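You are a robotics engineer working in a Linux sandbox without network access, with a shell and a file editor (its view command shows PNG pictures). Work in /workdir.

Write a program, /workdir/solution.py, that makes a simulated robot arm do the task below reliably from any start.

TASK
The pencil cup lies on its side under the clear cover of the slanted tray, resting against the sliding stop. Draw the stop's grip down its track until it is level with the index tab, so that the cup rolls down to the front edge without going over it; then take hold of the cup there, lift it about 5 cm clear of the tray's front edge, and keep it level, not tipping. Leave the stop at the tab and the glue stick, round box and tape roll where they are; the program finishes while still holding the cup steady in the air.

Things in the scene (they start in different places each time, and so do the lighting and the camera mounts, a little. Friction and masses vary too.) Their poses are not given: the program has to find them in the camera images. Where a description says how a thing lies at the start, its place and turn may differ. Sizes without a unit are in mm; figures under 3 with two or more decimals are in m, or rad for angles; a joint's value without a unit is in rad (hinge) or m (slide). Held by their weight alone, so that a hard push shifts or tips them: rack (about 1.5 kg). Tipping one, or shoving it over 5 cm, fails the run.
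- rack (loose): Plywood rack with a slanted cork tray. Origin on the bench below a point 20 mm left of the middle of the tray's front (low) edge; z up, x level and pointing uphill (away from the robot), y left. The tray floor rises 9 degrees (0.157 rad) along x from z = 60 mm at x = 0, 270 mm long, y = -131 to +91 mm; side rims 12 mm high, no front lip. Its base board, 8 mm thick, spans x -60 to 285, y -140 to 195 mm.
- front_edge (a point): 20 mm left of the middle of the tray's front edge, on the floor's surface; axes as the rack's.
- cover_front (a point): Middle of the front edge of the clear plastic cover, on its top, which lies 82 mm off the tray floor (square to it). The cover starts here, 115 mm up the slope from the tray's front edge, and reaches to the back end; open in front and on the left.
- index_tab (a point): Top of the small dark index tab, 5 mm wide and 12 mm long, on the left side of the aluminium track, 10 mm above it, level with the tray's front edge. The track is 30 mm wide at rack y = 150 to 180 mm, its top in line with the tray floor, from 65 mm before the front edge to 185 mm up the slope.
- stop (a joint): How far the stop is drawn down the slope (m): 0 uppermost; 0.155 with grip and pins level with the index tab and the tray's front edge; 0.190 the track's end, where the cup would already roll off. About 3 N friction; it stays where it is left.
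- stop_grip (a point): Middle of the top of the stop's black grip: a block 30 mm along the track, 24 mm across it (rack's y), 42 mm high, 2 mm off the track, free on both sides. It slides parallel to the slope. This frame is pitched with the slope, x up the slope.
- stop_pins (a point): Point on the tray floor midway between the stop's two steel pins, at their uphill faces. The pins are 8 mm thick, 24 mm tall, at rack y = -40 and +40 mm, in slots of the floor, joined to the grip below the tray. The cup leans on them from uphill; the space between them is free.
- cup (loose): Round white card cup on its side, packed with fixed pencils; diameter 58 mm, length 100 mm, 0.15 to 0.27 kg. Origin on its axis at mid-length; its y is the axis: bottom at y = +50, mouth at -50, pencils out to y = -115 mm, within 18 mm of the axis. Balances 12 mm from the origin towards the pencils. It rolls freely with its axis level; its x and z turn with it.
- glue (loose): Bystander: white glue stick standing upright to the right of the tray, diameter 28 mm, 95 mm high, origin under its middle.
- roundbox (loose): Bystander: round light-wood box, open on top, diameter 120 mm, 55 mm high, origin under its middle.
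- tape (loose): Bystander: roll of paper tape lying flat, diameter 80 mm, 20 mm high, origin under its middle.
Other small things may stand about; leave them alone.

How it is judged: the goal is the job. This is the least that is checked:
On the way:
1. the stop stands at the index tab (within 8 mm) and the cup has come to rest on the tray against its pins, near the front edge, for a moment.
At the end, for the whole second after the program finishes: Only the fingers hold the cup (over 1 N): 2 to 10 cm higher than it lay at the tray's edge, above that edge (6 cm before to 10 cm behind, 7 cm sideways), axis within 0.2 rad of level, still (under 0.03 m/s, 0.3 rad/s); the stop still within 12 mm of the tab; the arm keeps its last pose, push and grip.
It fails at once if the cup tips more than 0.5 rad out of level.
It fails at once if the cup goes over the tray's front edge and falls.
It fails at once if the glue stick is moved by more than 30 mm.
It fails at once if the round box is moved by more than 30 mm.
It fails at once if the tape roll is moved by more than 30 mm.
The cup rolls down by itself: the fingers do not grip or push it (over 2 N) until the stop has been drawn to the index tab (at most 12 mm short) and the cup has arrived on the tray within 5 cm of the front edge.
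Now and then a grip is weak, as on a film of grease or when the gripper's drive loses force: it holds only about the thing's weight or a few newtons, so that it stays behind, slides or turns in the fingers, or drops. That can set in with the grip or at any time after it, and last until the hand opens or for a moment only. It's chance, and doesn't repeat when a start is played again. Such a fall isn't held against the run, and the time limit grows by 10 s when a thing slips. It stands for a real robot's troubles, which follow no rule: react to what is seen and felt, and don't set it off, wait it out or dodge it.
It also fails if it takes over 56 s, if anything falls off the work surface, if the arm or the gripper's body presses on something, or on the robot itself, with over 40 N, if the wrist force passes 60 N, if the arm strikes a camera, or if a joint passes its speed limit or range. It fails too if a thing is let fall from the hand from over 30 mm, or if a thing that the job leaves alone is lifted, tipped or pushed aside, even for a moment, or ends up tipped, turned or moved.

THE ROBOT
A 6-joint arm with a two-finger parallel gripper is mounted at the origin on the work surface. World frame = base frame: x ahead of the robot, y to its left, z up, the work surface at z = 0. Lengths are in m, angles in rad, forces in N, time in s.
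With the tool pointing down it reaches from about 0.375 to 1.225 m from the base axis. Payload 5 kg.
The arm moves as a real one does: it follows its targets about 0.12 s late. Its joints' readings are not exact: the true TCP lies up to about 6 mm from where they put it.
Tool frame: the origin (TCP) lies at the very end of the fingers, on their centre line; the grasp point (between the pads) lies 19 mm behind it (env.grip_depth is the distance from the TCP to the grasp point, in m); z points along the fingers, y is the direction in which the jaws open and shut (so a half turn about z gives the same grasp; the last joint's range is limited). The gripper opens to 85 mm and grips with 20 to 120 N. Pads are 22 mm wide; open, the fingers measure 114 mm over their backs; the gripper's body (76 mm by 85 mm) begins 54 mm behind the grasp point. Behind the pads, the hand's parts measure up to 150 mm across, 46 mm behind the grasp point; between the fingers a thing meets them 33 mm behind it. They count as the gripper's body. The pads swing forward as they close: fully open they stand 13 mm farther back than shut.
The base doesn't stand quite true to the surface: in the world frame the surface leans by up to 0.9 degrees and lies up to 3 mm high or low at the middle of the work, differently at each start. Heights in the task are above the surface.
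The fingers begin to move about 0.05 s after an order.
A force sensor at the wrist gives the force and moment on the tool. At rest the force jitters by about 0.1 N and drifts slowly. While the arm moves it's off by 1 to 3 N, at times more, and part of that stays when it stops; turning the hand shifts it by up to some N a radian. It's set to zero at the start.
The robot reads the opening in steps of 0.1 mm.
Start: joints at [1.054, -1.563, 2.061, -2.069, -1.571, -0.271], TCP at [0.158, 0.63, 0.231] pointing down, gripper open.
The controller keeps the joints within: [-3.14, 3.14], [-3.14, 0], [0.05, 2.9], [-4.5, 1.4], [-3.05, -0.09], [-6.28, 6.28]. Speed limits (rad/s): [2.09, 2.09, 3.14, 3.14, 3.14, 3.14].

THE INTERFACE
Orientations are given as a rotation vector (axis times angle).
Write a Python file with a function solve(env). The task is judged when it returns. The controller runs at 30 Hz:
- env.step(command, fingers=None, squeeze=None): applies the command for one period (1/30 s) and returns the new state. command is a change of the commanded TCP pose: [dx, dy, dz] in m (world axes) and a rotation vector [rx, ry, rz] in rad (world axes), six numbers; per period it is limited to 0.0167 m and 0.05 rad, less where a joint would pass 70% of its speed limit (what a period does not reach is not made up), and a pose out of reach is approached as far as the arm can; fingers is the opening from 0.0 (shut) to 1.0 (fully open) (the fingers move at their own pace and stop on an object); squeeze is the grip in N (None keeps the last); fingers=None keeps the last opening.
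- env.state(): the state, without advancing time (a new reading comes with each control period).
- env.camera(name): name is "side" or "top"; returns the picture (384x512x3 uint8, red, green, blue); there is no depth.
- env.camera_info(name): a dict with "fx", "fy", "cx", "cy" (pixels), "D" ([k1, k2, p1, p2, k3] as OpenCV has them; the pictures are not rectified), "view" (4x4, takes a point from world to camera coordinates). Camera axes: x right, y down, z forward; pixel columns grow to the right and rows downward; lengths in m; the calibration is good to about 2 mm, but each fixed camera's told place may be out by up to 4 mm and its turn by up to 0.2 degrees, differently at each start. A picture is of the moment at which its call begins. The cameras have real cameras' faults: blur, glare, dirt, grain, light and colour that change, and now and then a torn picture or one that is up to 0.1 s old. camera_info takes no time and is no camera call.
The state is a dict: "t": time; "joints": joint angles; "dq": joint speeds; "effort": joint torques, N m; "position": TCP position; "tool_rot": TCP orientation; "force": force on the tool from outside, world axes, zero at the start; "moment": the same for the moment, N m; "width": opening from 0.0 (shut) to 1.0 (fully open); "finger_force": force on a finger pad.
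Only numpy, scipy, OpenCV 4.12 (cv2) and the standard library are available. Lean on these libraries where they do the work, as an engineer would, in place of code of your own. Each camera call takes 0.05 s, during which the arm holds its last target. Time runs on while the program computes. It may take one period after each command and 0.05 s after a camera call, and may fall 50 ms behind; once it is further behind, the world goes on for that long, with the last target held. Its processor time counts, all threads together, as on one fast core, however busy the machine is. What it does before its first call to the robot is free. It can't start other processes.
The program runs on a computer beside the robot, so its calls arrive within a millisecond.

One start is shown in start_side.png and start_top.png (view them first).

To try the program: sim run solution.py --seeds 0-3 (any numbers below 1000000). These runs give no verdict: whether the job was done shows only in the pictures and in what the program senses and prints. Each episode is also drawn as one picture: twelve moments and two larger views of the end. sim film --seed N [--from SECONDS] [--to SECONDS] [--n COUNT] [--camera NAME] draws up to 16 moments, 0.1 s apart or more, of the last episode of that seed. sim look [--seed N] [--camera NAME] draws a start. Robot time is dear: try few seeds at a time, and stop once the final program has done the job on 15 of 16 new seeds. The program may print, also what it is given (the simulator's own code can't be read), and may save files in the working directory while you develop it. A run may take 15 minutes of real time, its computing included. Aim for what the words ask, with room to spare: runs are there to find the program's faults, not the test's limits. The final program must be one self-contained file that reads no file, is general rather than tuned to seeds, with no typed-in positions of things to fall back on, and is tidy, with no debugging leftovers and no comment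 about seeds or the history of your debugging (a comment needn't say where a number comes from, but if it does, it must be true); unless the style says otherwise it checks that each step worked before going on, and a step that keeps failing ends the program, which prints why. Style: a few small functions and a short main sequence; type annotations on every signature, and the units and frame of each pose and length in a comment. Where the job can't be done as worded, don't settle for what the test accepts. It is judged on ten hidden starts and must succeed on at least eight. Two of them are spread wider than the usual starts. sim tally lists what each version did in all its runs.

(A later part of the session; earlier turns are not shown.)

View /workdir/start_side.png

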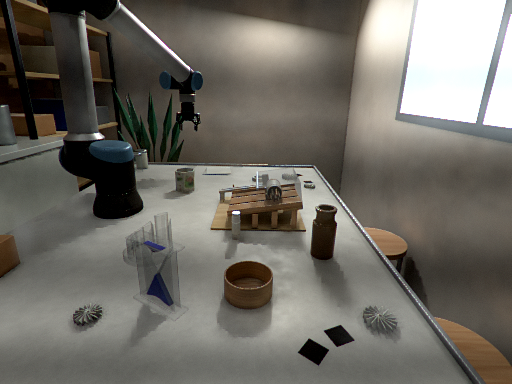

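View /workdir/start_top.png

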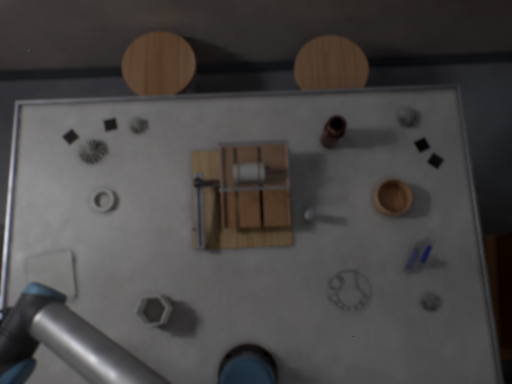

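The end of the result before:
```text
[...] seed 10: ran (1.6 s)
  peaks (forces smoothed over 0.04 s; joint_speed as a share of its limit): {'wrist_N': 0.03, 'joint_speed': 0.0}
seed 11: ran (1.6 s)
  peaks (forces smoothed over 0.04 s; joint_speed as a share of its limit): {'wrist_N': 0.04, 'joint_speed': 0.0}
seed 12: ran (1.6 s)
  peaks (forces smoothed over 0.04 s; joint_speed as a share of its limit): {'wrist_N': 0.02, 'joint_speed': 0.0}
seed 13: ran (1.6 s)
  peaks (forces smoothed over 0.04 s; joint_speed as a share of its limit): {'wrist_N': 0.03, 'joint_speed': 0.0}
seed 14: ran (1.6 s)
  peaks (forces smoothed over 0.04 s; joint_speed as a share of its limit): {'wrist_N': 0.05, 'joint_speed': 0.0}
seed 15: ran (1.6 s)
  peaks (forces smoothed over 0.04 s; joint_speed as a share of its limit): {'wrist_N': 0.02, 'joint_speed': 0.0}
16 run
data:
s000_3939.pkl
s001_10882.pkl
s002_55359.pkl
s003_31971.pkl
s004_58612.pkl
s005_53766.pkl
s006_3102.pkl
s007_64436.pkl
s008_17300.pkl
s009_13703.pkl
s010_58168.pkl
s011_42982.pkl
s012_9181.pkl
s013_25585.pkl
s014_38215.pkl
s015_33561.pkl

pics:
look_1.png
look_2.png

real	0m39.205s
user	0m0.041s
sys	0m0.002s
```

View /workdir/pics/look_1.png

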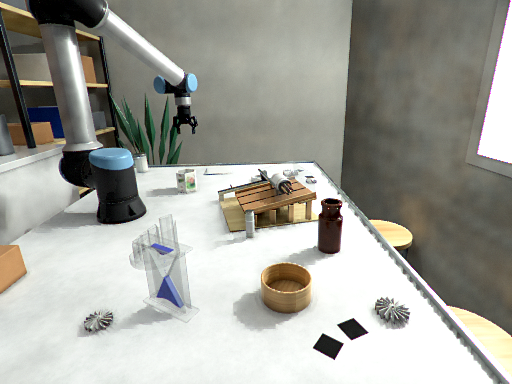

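```bash
cd /workdir; cat > mont.py <<'E'
import cv2,numpy as np,pickle,glob
D=[pickle.load(open(f,'rb')) for f in sorted(glob.glob('data/s*.pkl'))]
def grid(L,c): return np.vstack([np.hstack(L[i:i+c]) for i in range(0,len(L),c)])[...,::-1]
cv2.imwrite('/tmp/t.png',grid([cv2.resize(d['top'][0][90:300,130:380],None,fx=2,fy=2,interpolation=cv2.INTER_CUBIC) for d in D],4))
cv2.imwrite('/tmp/s.png',grid([cv2.resize(d['side'][0][140:270,180:350],None,fx=3,fy=3,interpolation=cv2.INTER_CUBIC) for d in D],4))
for d in D:
    print([np.round(np.linalg.inv(d[n+'_info']['view'])[:3,3],3) for n in('top','side')], d['top_info']['fx'],d['state']['position'].round(3))
E
python3 mont.py
```

View /tmp/t.png

View /tmp/s.png

```text
[array([ 0.198, -0.03 ,  1.669]), array([ 0.542, -1.119,  0.481])] 488.384 [0.158 0.63  0.231]
[array([ 0.213, -0.028,  1.67 ]), array([ 0.553, -1.116,  0.472])] 488.384 [0.158 0.63  0.231]
[array([ 0.192, -0.036,  1.662]), array([ 0.521, -1.111,  0.448])] 488.384 [0.158 0.63  0.231]
[array([ 0.209, -0.053,  1.645]), array([ 0.548, -1.135,  0.449])] 488.384 [0.158 0.63  0.231]
[array([ 0.209, -0.037,  1.674]), array([ 0.567, -1.143,  0.491])] 488.384 [0.158 0.63  0.231]
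[array([ 0.249, -0.049,  1.662]), array([ 0.554, -1.132,  0.467])] 488.384 [0.158 0.63  0.231]
[array([ 0.204, -0.039,  1.655]), array([ 0.53 , -1.125,  0.459])] 488.384 [0.158 0.63  0.231]
[array([ 0.181, -0.058,  1.646]), array([ 0.527, -1.142,  0.462])] 488.384 [0.158 0.63  0.231]
[array([ 0.232, -0.018,  1.662]), array([ 0.564, -1.127,  0.495])] 488.384 [0.158 0.631 0.231]
[array([ 0.218, -0.022,  1.671]), array([ 0.566, -1.113,  0.484])] 488.384 [0.158 0.63  0.231]
[array([ 0.246, -0.045,  1.678]), array([ 0.568, -1.115,  0.487])] 488.384 [0.158 0.63  0.231]
[array([ 0.191, -0.029,  1.67 ]), array([ 0.551, -1.131,  0.499])] 488.384 [0.158 0.631 0.231]
[array([ 0.196, -0.009,  1.655]), array([ 0.527, -1.111,  0.496])] 488.384 [0.158 0.63  0.231]
[array([ 0.242, -0.04 ,  1.673]), array([ 0.54 , -1.128,  0.481])] 488.384 [0.158 0.63  0.231]
[array([ 0.212, -0.022,  1.659]), array([ 0.536, -1.132,  0.48 ])] 488.384 [0.158 0.631 0.231]
[array([ 0.194, -0.044,  1.665]), array([ 0.541, -1.126,  0.47 ])] 488.384 [0.158 0.63  0.231]
```

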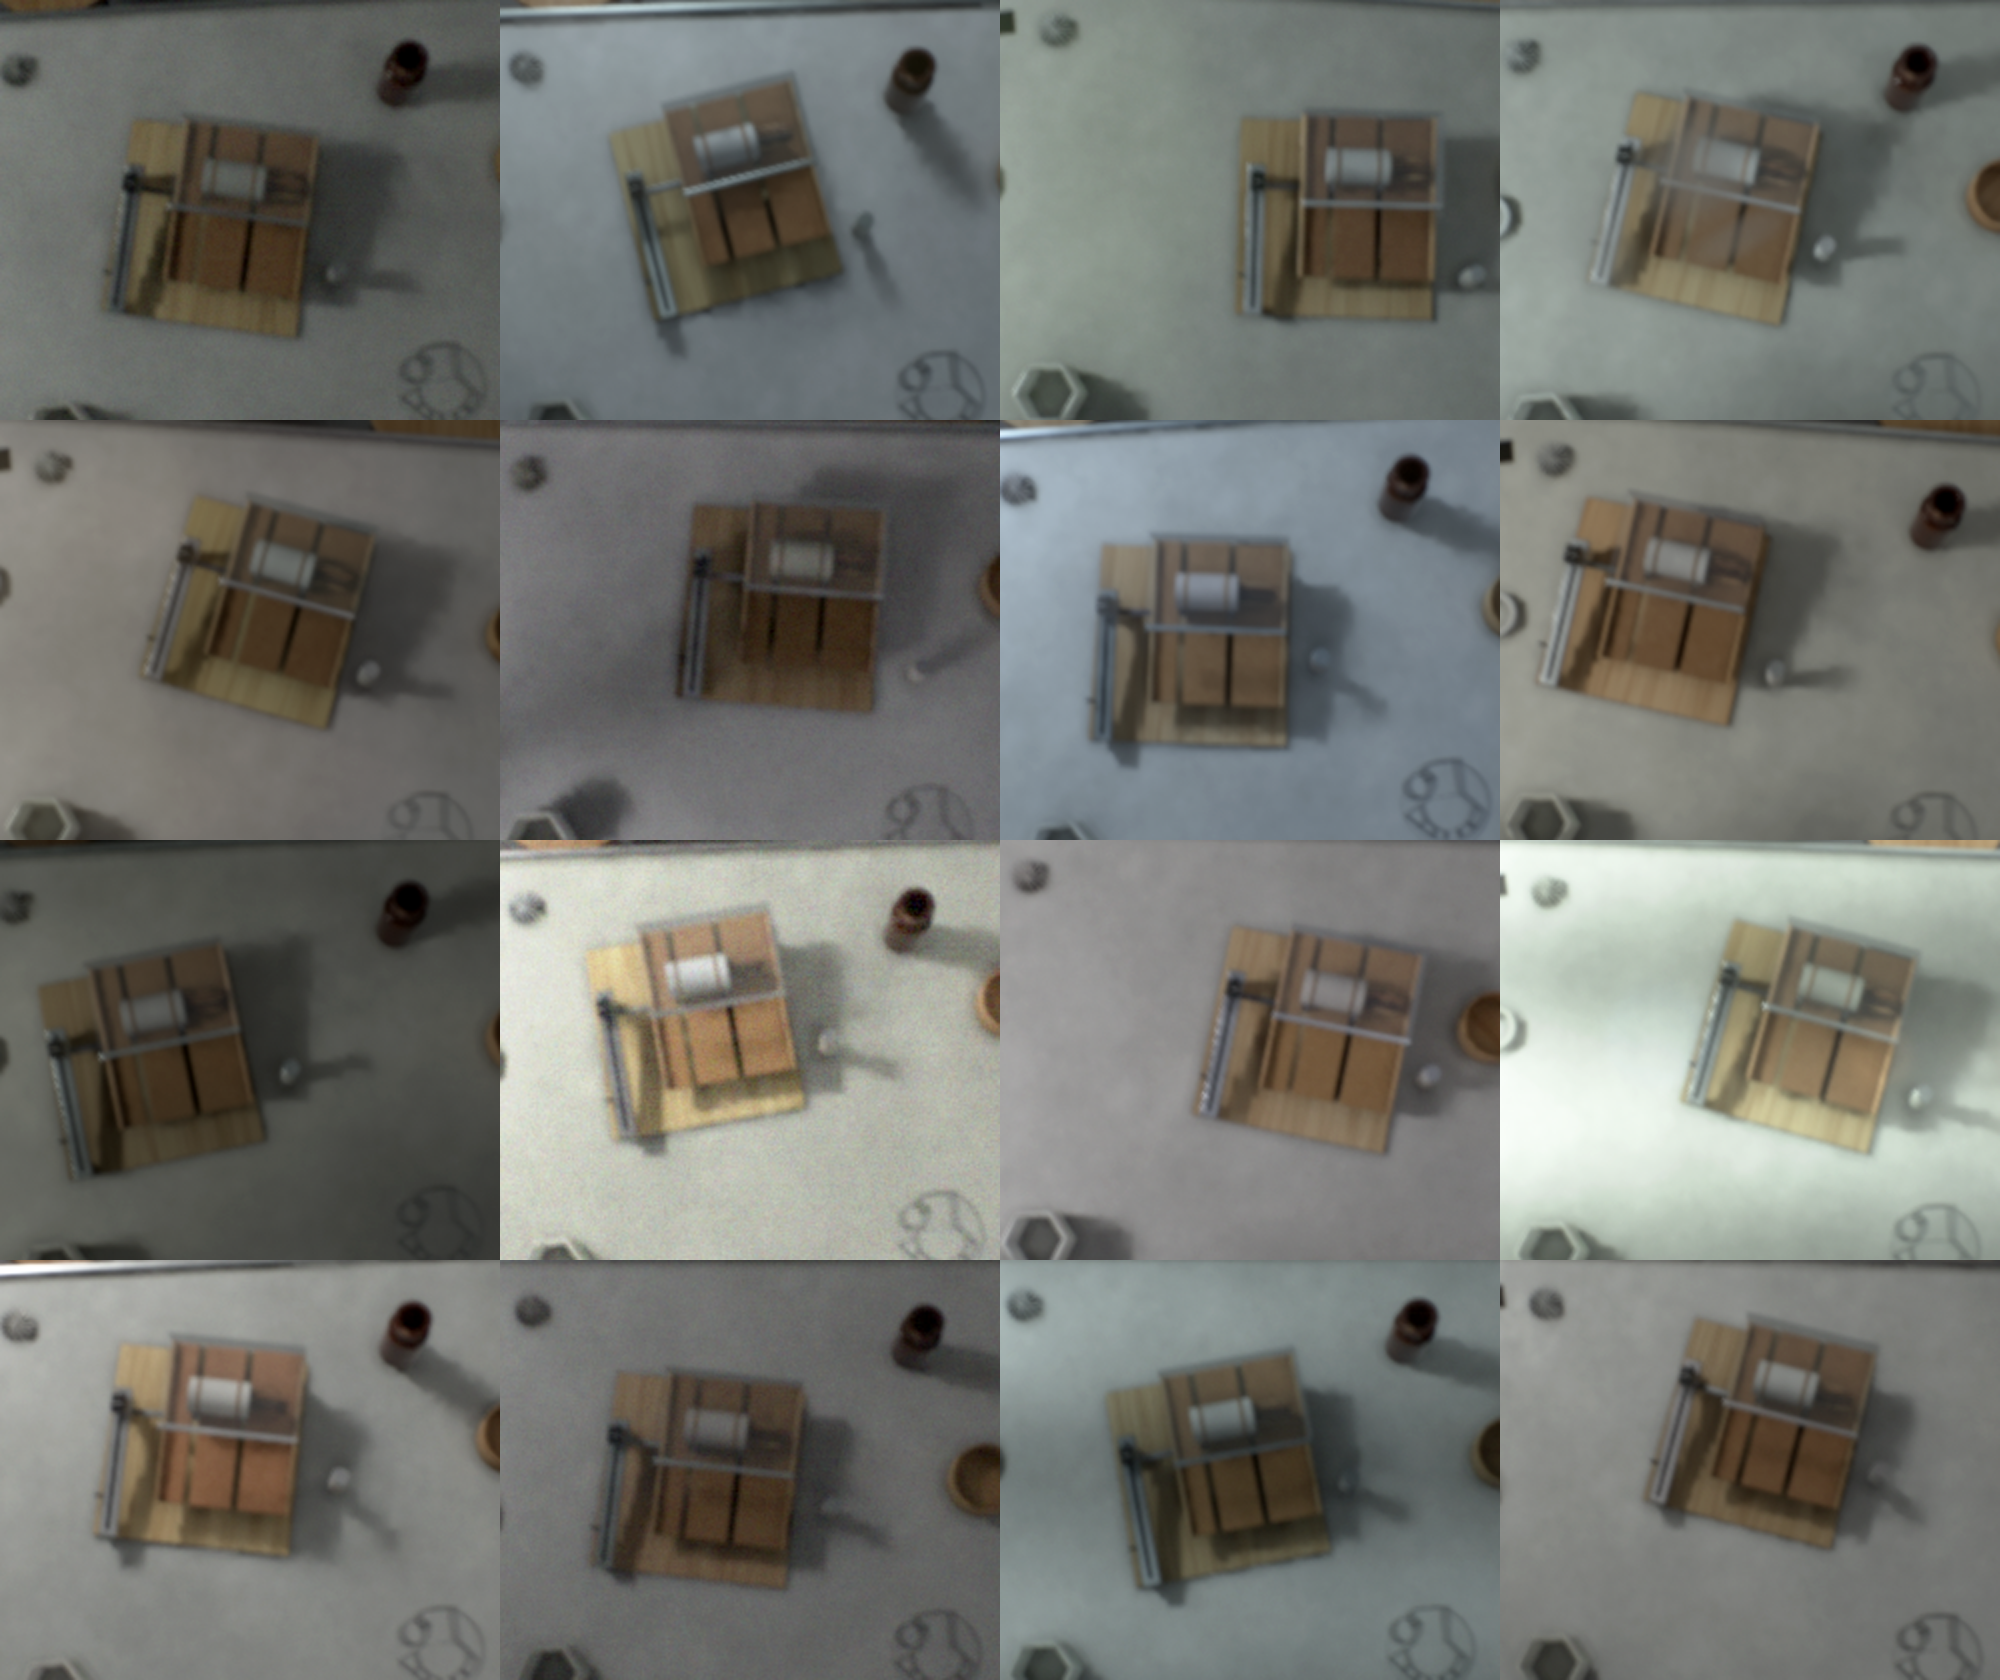

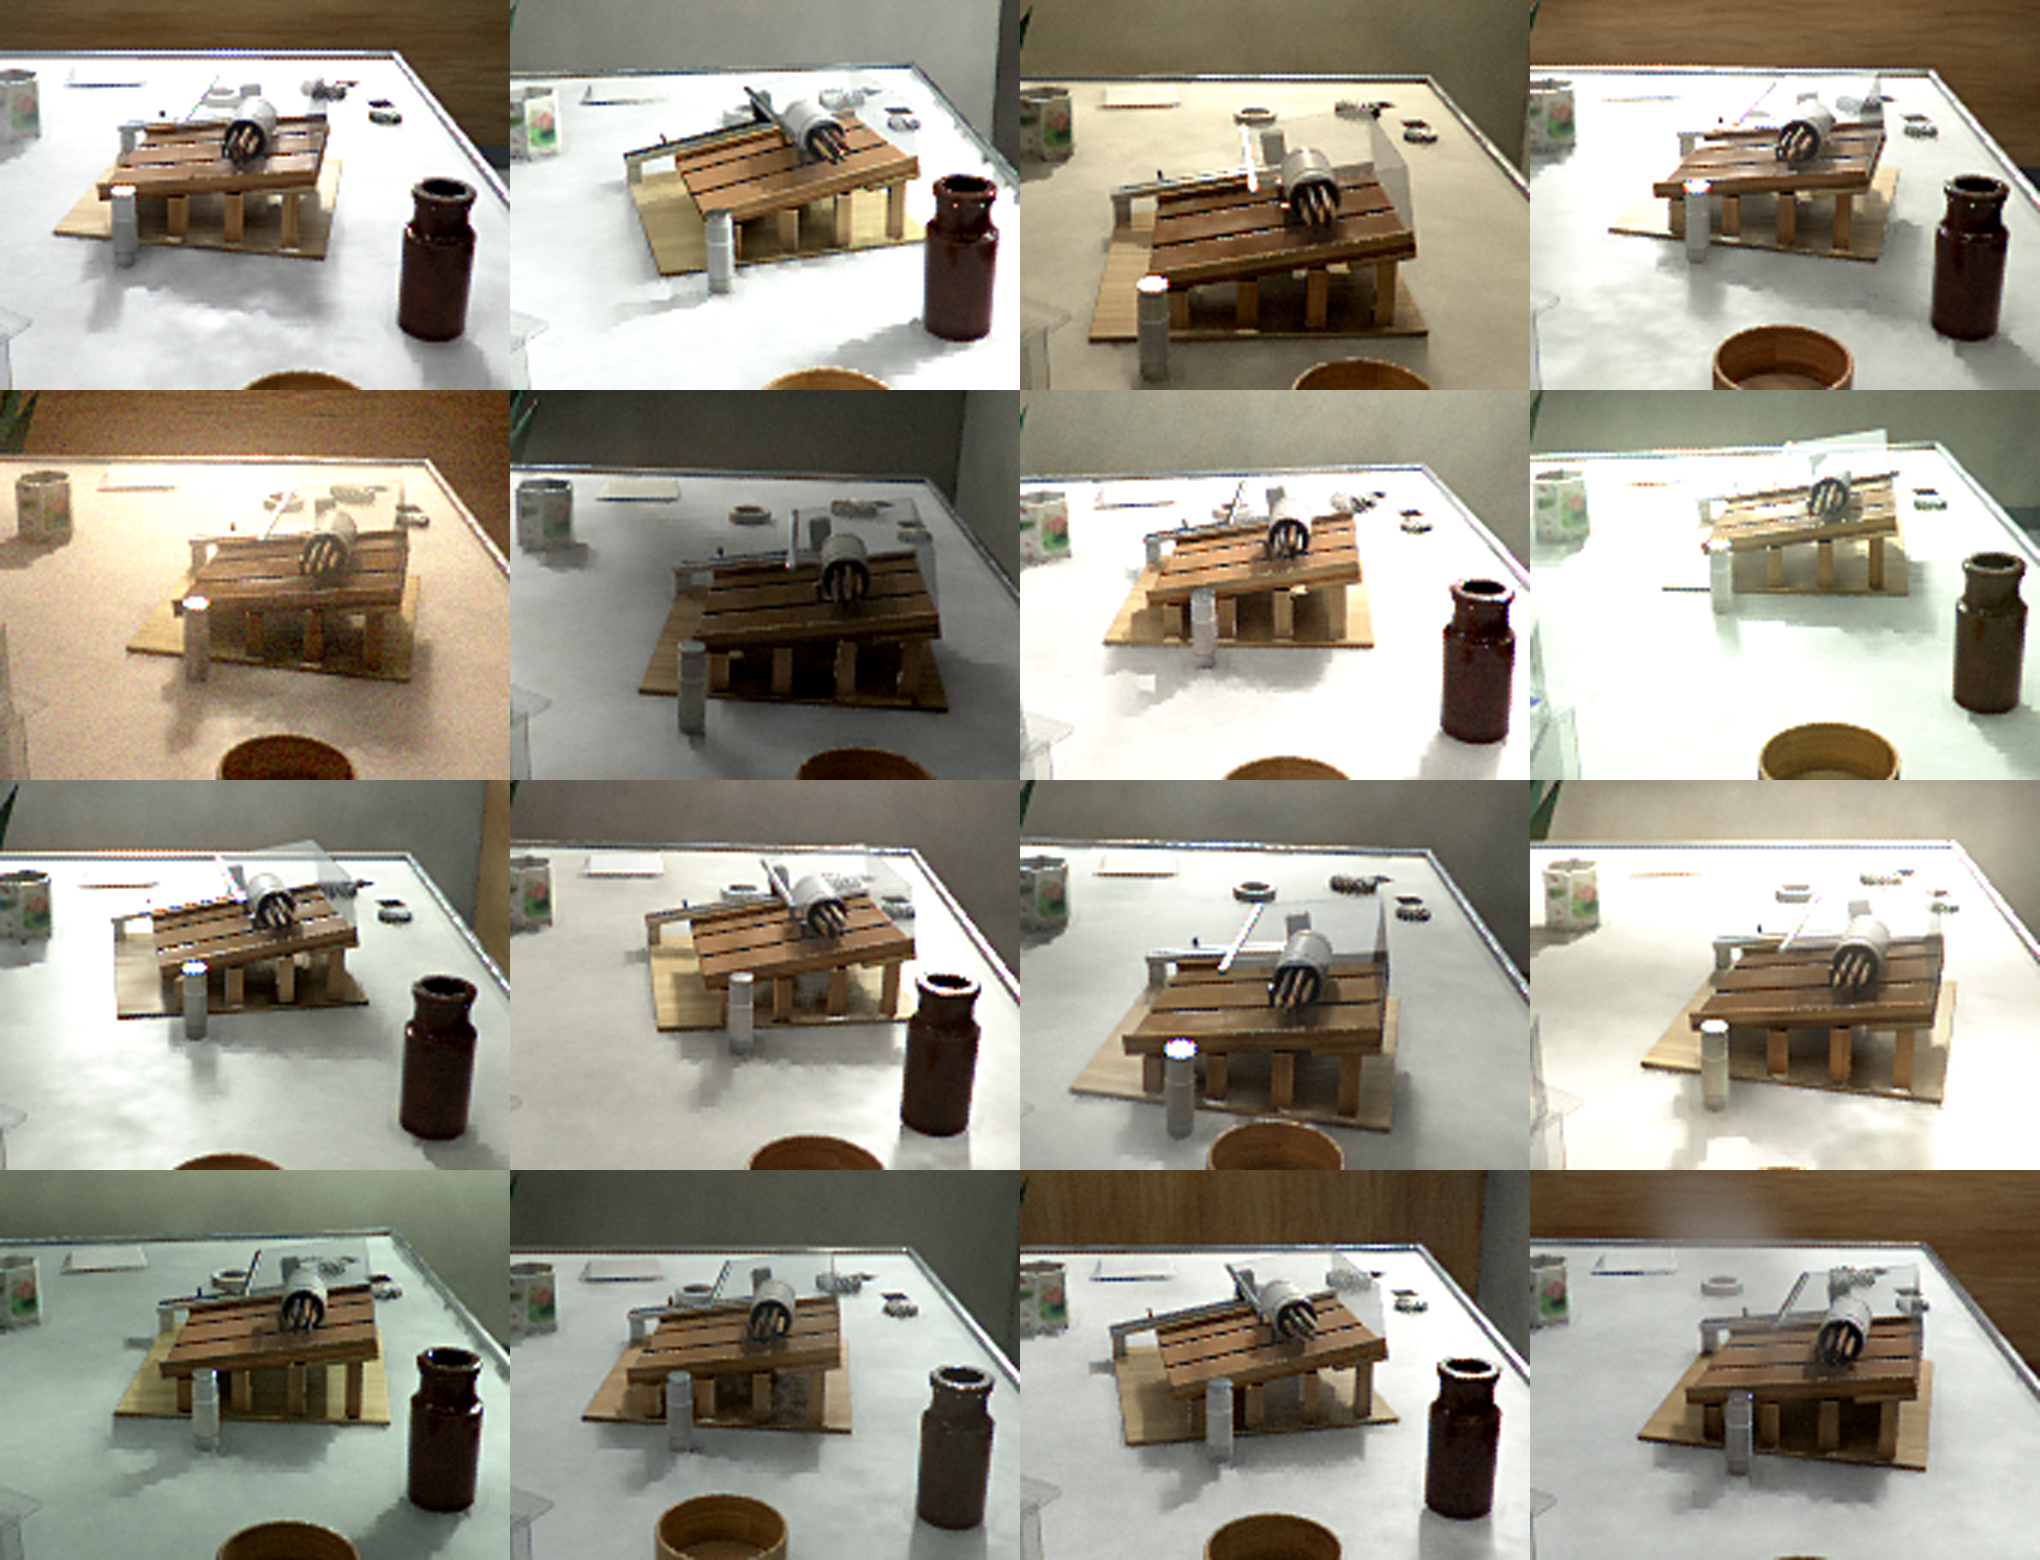

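```bash
cd /workdir; cat > vis.py <<'E'
import cv2,numpy as np,pickle,glob,time
from scipy.spatial.transform import Rotation as Rot
from scipy import ndimage, optimize
D=[pickle.load(open(f,'rb')) for f in sorted(glob.glob('data/s*.pkl'))]
SLOPE=0.157
def project(info,P):
    V=np.asarray(info['view']);K=np.array([[info['fx'],0,info['cx']],[0,info['fy'],info['cy']],[0,0,1]])
    c=P.reshape(-1,3)@V[:3,:3].T+V[:3,3]
    return cv2.projectPoints(c,np.zeros(3),np.zeros(3),K,np.asarray(info['D'],float))[0].reshape(P.shape[:-1]+(2,))
def sample(img,info,P):
    uv=project(info,P).astype(np.float32)
    return cv2.remap(img,uv[...,0],uv[...,1],cv2.INTER_CUBIC,borderMode=cv2.BORDER_REPLICATE)
def warmth(img):
    l=np.log(cv2.GaussianBlur(img,(0,0),0.7)+4);w=l[...,0]-l[...,2]
    return w-np.median(w[100:300,100:400])
def rackT(p):
    T=np.eye(4);T[:3,:3]=Rot.from_euler('z',p[2]).as_matrix();T[:2,3]=p[:2];return T
TR=np.eye(4);TR[:3,:3]=Rot.from_euler('y',-SLOPE).as_matrix();TR[2,3]=.06
def ap(T,P): return np.asarray(P)@T[:3,:3].T+T[:3,3]
def grid(xs,ys,z):
    X,Y=np.meshgrid(xs,ys,indexing='ij');return np.stack([X,Y,np.full_like(X,z)],-1)
def coarse(img,info):
    xs=np.arange(.25,1.15,.004);ys=np.arange(-.6,.6,.004)
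    w=sample(warmth(img),info,grid(xs,ys,.008))
    m=(w>.25).astype(np.uint8)
    m=cv2.morphologyEx(m,cv2.MORPH_CLOSE,np.ones((9,9)))
    c=max(cv2.findContours(m,cv2.RETR_EXTERNAL,cv2.CHAIN_APPROX_NONE)[0],key=cv2.contourArea)
    (cy,cx),sz,a=cv2.minAreaRect(c)
    yaw=(np.radians(-a)+np.pi/4)%(np.pi/2)-np.pi/4
    ctr=np.array([xs[0]+.004*cx,ys[0]+.004*cy])
    return np.r_[ctr-rackT([0,0,yaw])[:2,:2]@[.1225,.0225],yaw],np.array(sz)*4
# edges: (from,to,normal toward warm side)
def edges():
    E=[]
    def e(a,b,n,T=np.eye(4)):
        k=int(np.linalg.norm(np.subtract(a,b))/.005)
        E.append((ap(T,np.linspace(a,b,k)),np.tile(T[:3,:3]@n,(k,1))))
    e((-.06,-.13,.008),(-.06,.13,.008),(1,0,0))
    e((.285,.135,.008),(.285,.185,.008),(-1,0,0))
    e((-.05,-.14,.008),(.0,-.14,.008),(0,1,0))
    e((.22,.195,.008),(.275,.195,.008),(0,-1,0))
    e((-.05,.15,0),(.12,.15,0),(0,-1,0),TR)
    e((.01,-.137,.012),(.1,-.137,.012),(0,1,0),TR)
    return E
if __name__=='__main__':
  E=edges();P=np.vstack([a for a,b in E]);N=np.vstack([b for a,b in E])
  out=[];ws=[];poses=[]
  for d in D:
    img=np.median(d['top'],0).astype(np.float32);info=d['top_info']
    p0,sz=coarse(img,info);w=warmth(img)
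    off=np.array([.002,.005,-.002,-.005])[:,None,None]
    Q=P+off*N
    def cost(p): 
        v=sample(w,info,ap(rackT(p),Q));return -(v[:2]-v[2:]).mean()
    r=optimize.minimize(cost,p0,method='Nelder-Mead',options=dict(initial_simplex=np.vstack([p0,p0+np.diag([.008,.008,.03])]),xatol=1e-4,fatol=1e-5))
    p=r.x;poses.append(p);print(p0.round(3),sz.round(),p.round(4),round(r.fun,3))
    G=ap(rackT(p)@TR,grid(np.arange(.33,-.12,-.001),np.arange(.25,-.2,-.001),0))
    o=sample(img,info,G);o=o/np.median(img[100:300,100:400],(0,1))*150;out.append(o);ws.append(sample(w,info,G))
  pickle.dump(poses,open('/tmp/poses.pkl','wb'))
  def g(L,c): return np.vstack([np.hstack(L[i:i+c]) for i in range(0,len(L),c)])
  cv2.imwrite('/tmp/r.png',g(out,4)[...,::-1].clip(0,255))
  cv2.imwrite('/tmp/w.png',(g(ws,4)*180+40).clip(0,255))
  m=cv2.resize(np.mean(out,0),None,fx=3,fy=3)*1.3
  for s in(0,.155,.27,-.065,.185): cv2.line(m,(0,int((.33-s)*3000)),(1350,int((.33-s)*3000)),(255,0,0))
  for y in(.04,-.04,.091,-.131,.15,.18): cv2.line(m,(int((.25-y)*3000),0),(int((.25-y)*3000),1350),(0,255,0))
  cv2.imwrite('/tmp/m.png',m[...,::-1].clip(0,255))
E
python3 vis.py
```

View /tmp/r.png

View /tmp/w.png

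View /tmp/m.png

```text
[ 0.427  0.024 -0.197] [333. 355.] [ 0.432   0.0203 -0.2029] -0.26
[ 0.473 -0.033  0.22 ] [355. 331.] [ 0.4781 -0.0354  0.2263] -0.214
[ 0.426 -0.194  0.043] [348. 339.] [ 0.4335 -0.1937  0.0438] -0.221
[ 0.456  0.039 -0.233] [331. 349.] [ 0.4613  0.0332 -0.242 ] -0.183
[ 0.49  -0.032 -0.197] [330. 353.] [ 0.4952 -0.0354 -0.2113] -0.224
[ 0.498 -0.111 -0.057] [335. 354.] [ 0.5024 -0.1162 -0.0569] -0.233
[ 0.422  0.047 -0.081] [324. 355.] [ 0.4289  0.0475 -0.1124] -0.223
[ 0.475  0.144 -0.137] [335. 353.] [ 0.4792  0.1357 -0.1339] -0.225
[ 0.932 -0.024  0.   ] [ 184. 1196.] [ 0.9305 -0.0539  0.1027] -0.024
[0.508 0.019 0.157] [355. 327.] [0.5117 0.0208 0.1388] -0.182
[ 0.45  -0.146 -0.165] [333. 350.] [ 0.4558 -0.1477 -0.1731] -0.199
[ 0.473 -0.107 -0.192] [325. 350.] [ 0.4817 -0.1032 -0.234 ] -0.167
[ 0.489  0.035 -0.145] [330. 358.] [ 0.492   0.0331 -0.159 ] -0.228
[ 0.431  0.051 -0.111] [330. 351.] [ 0.4375  0.0467 -0.1146] -0.243
[ 0.432 -0.029  0.197] [352. 329.] [ 0.4384 -0.0278  0.1875] -0.216
[ 0.503 -0.031 -0.215] [329. 356.] [ 0.5067 -0.0354 -0.2224] -0.231
[ WARN:0@4.612] global loadsave.cpp:1063 imwrite_ Unsupported depth image for selected encoder is fallbacked to CV_8U.
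```

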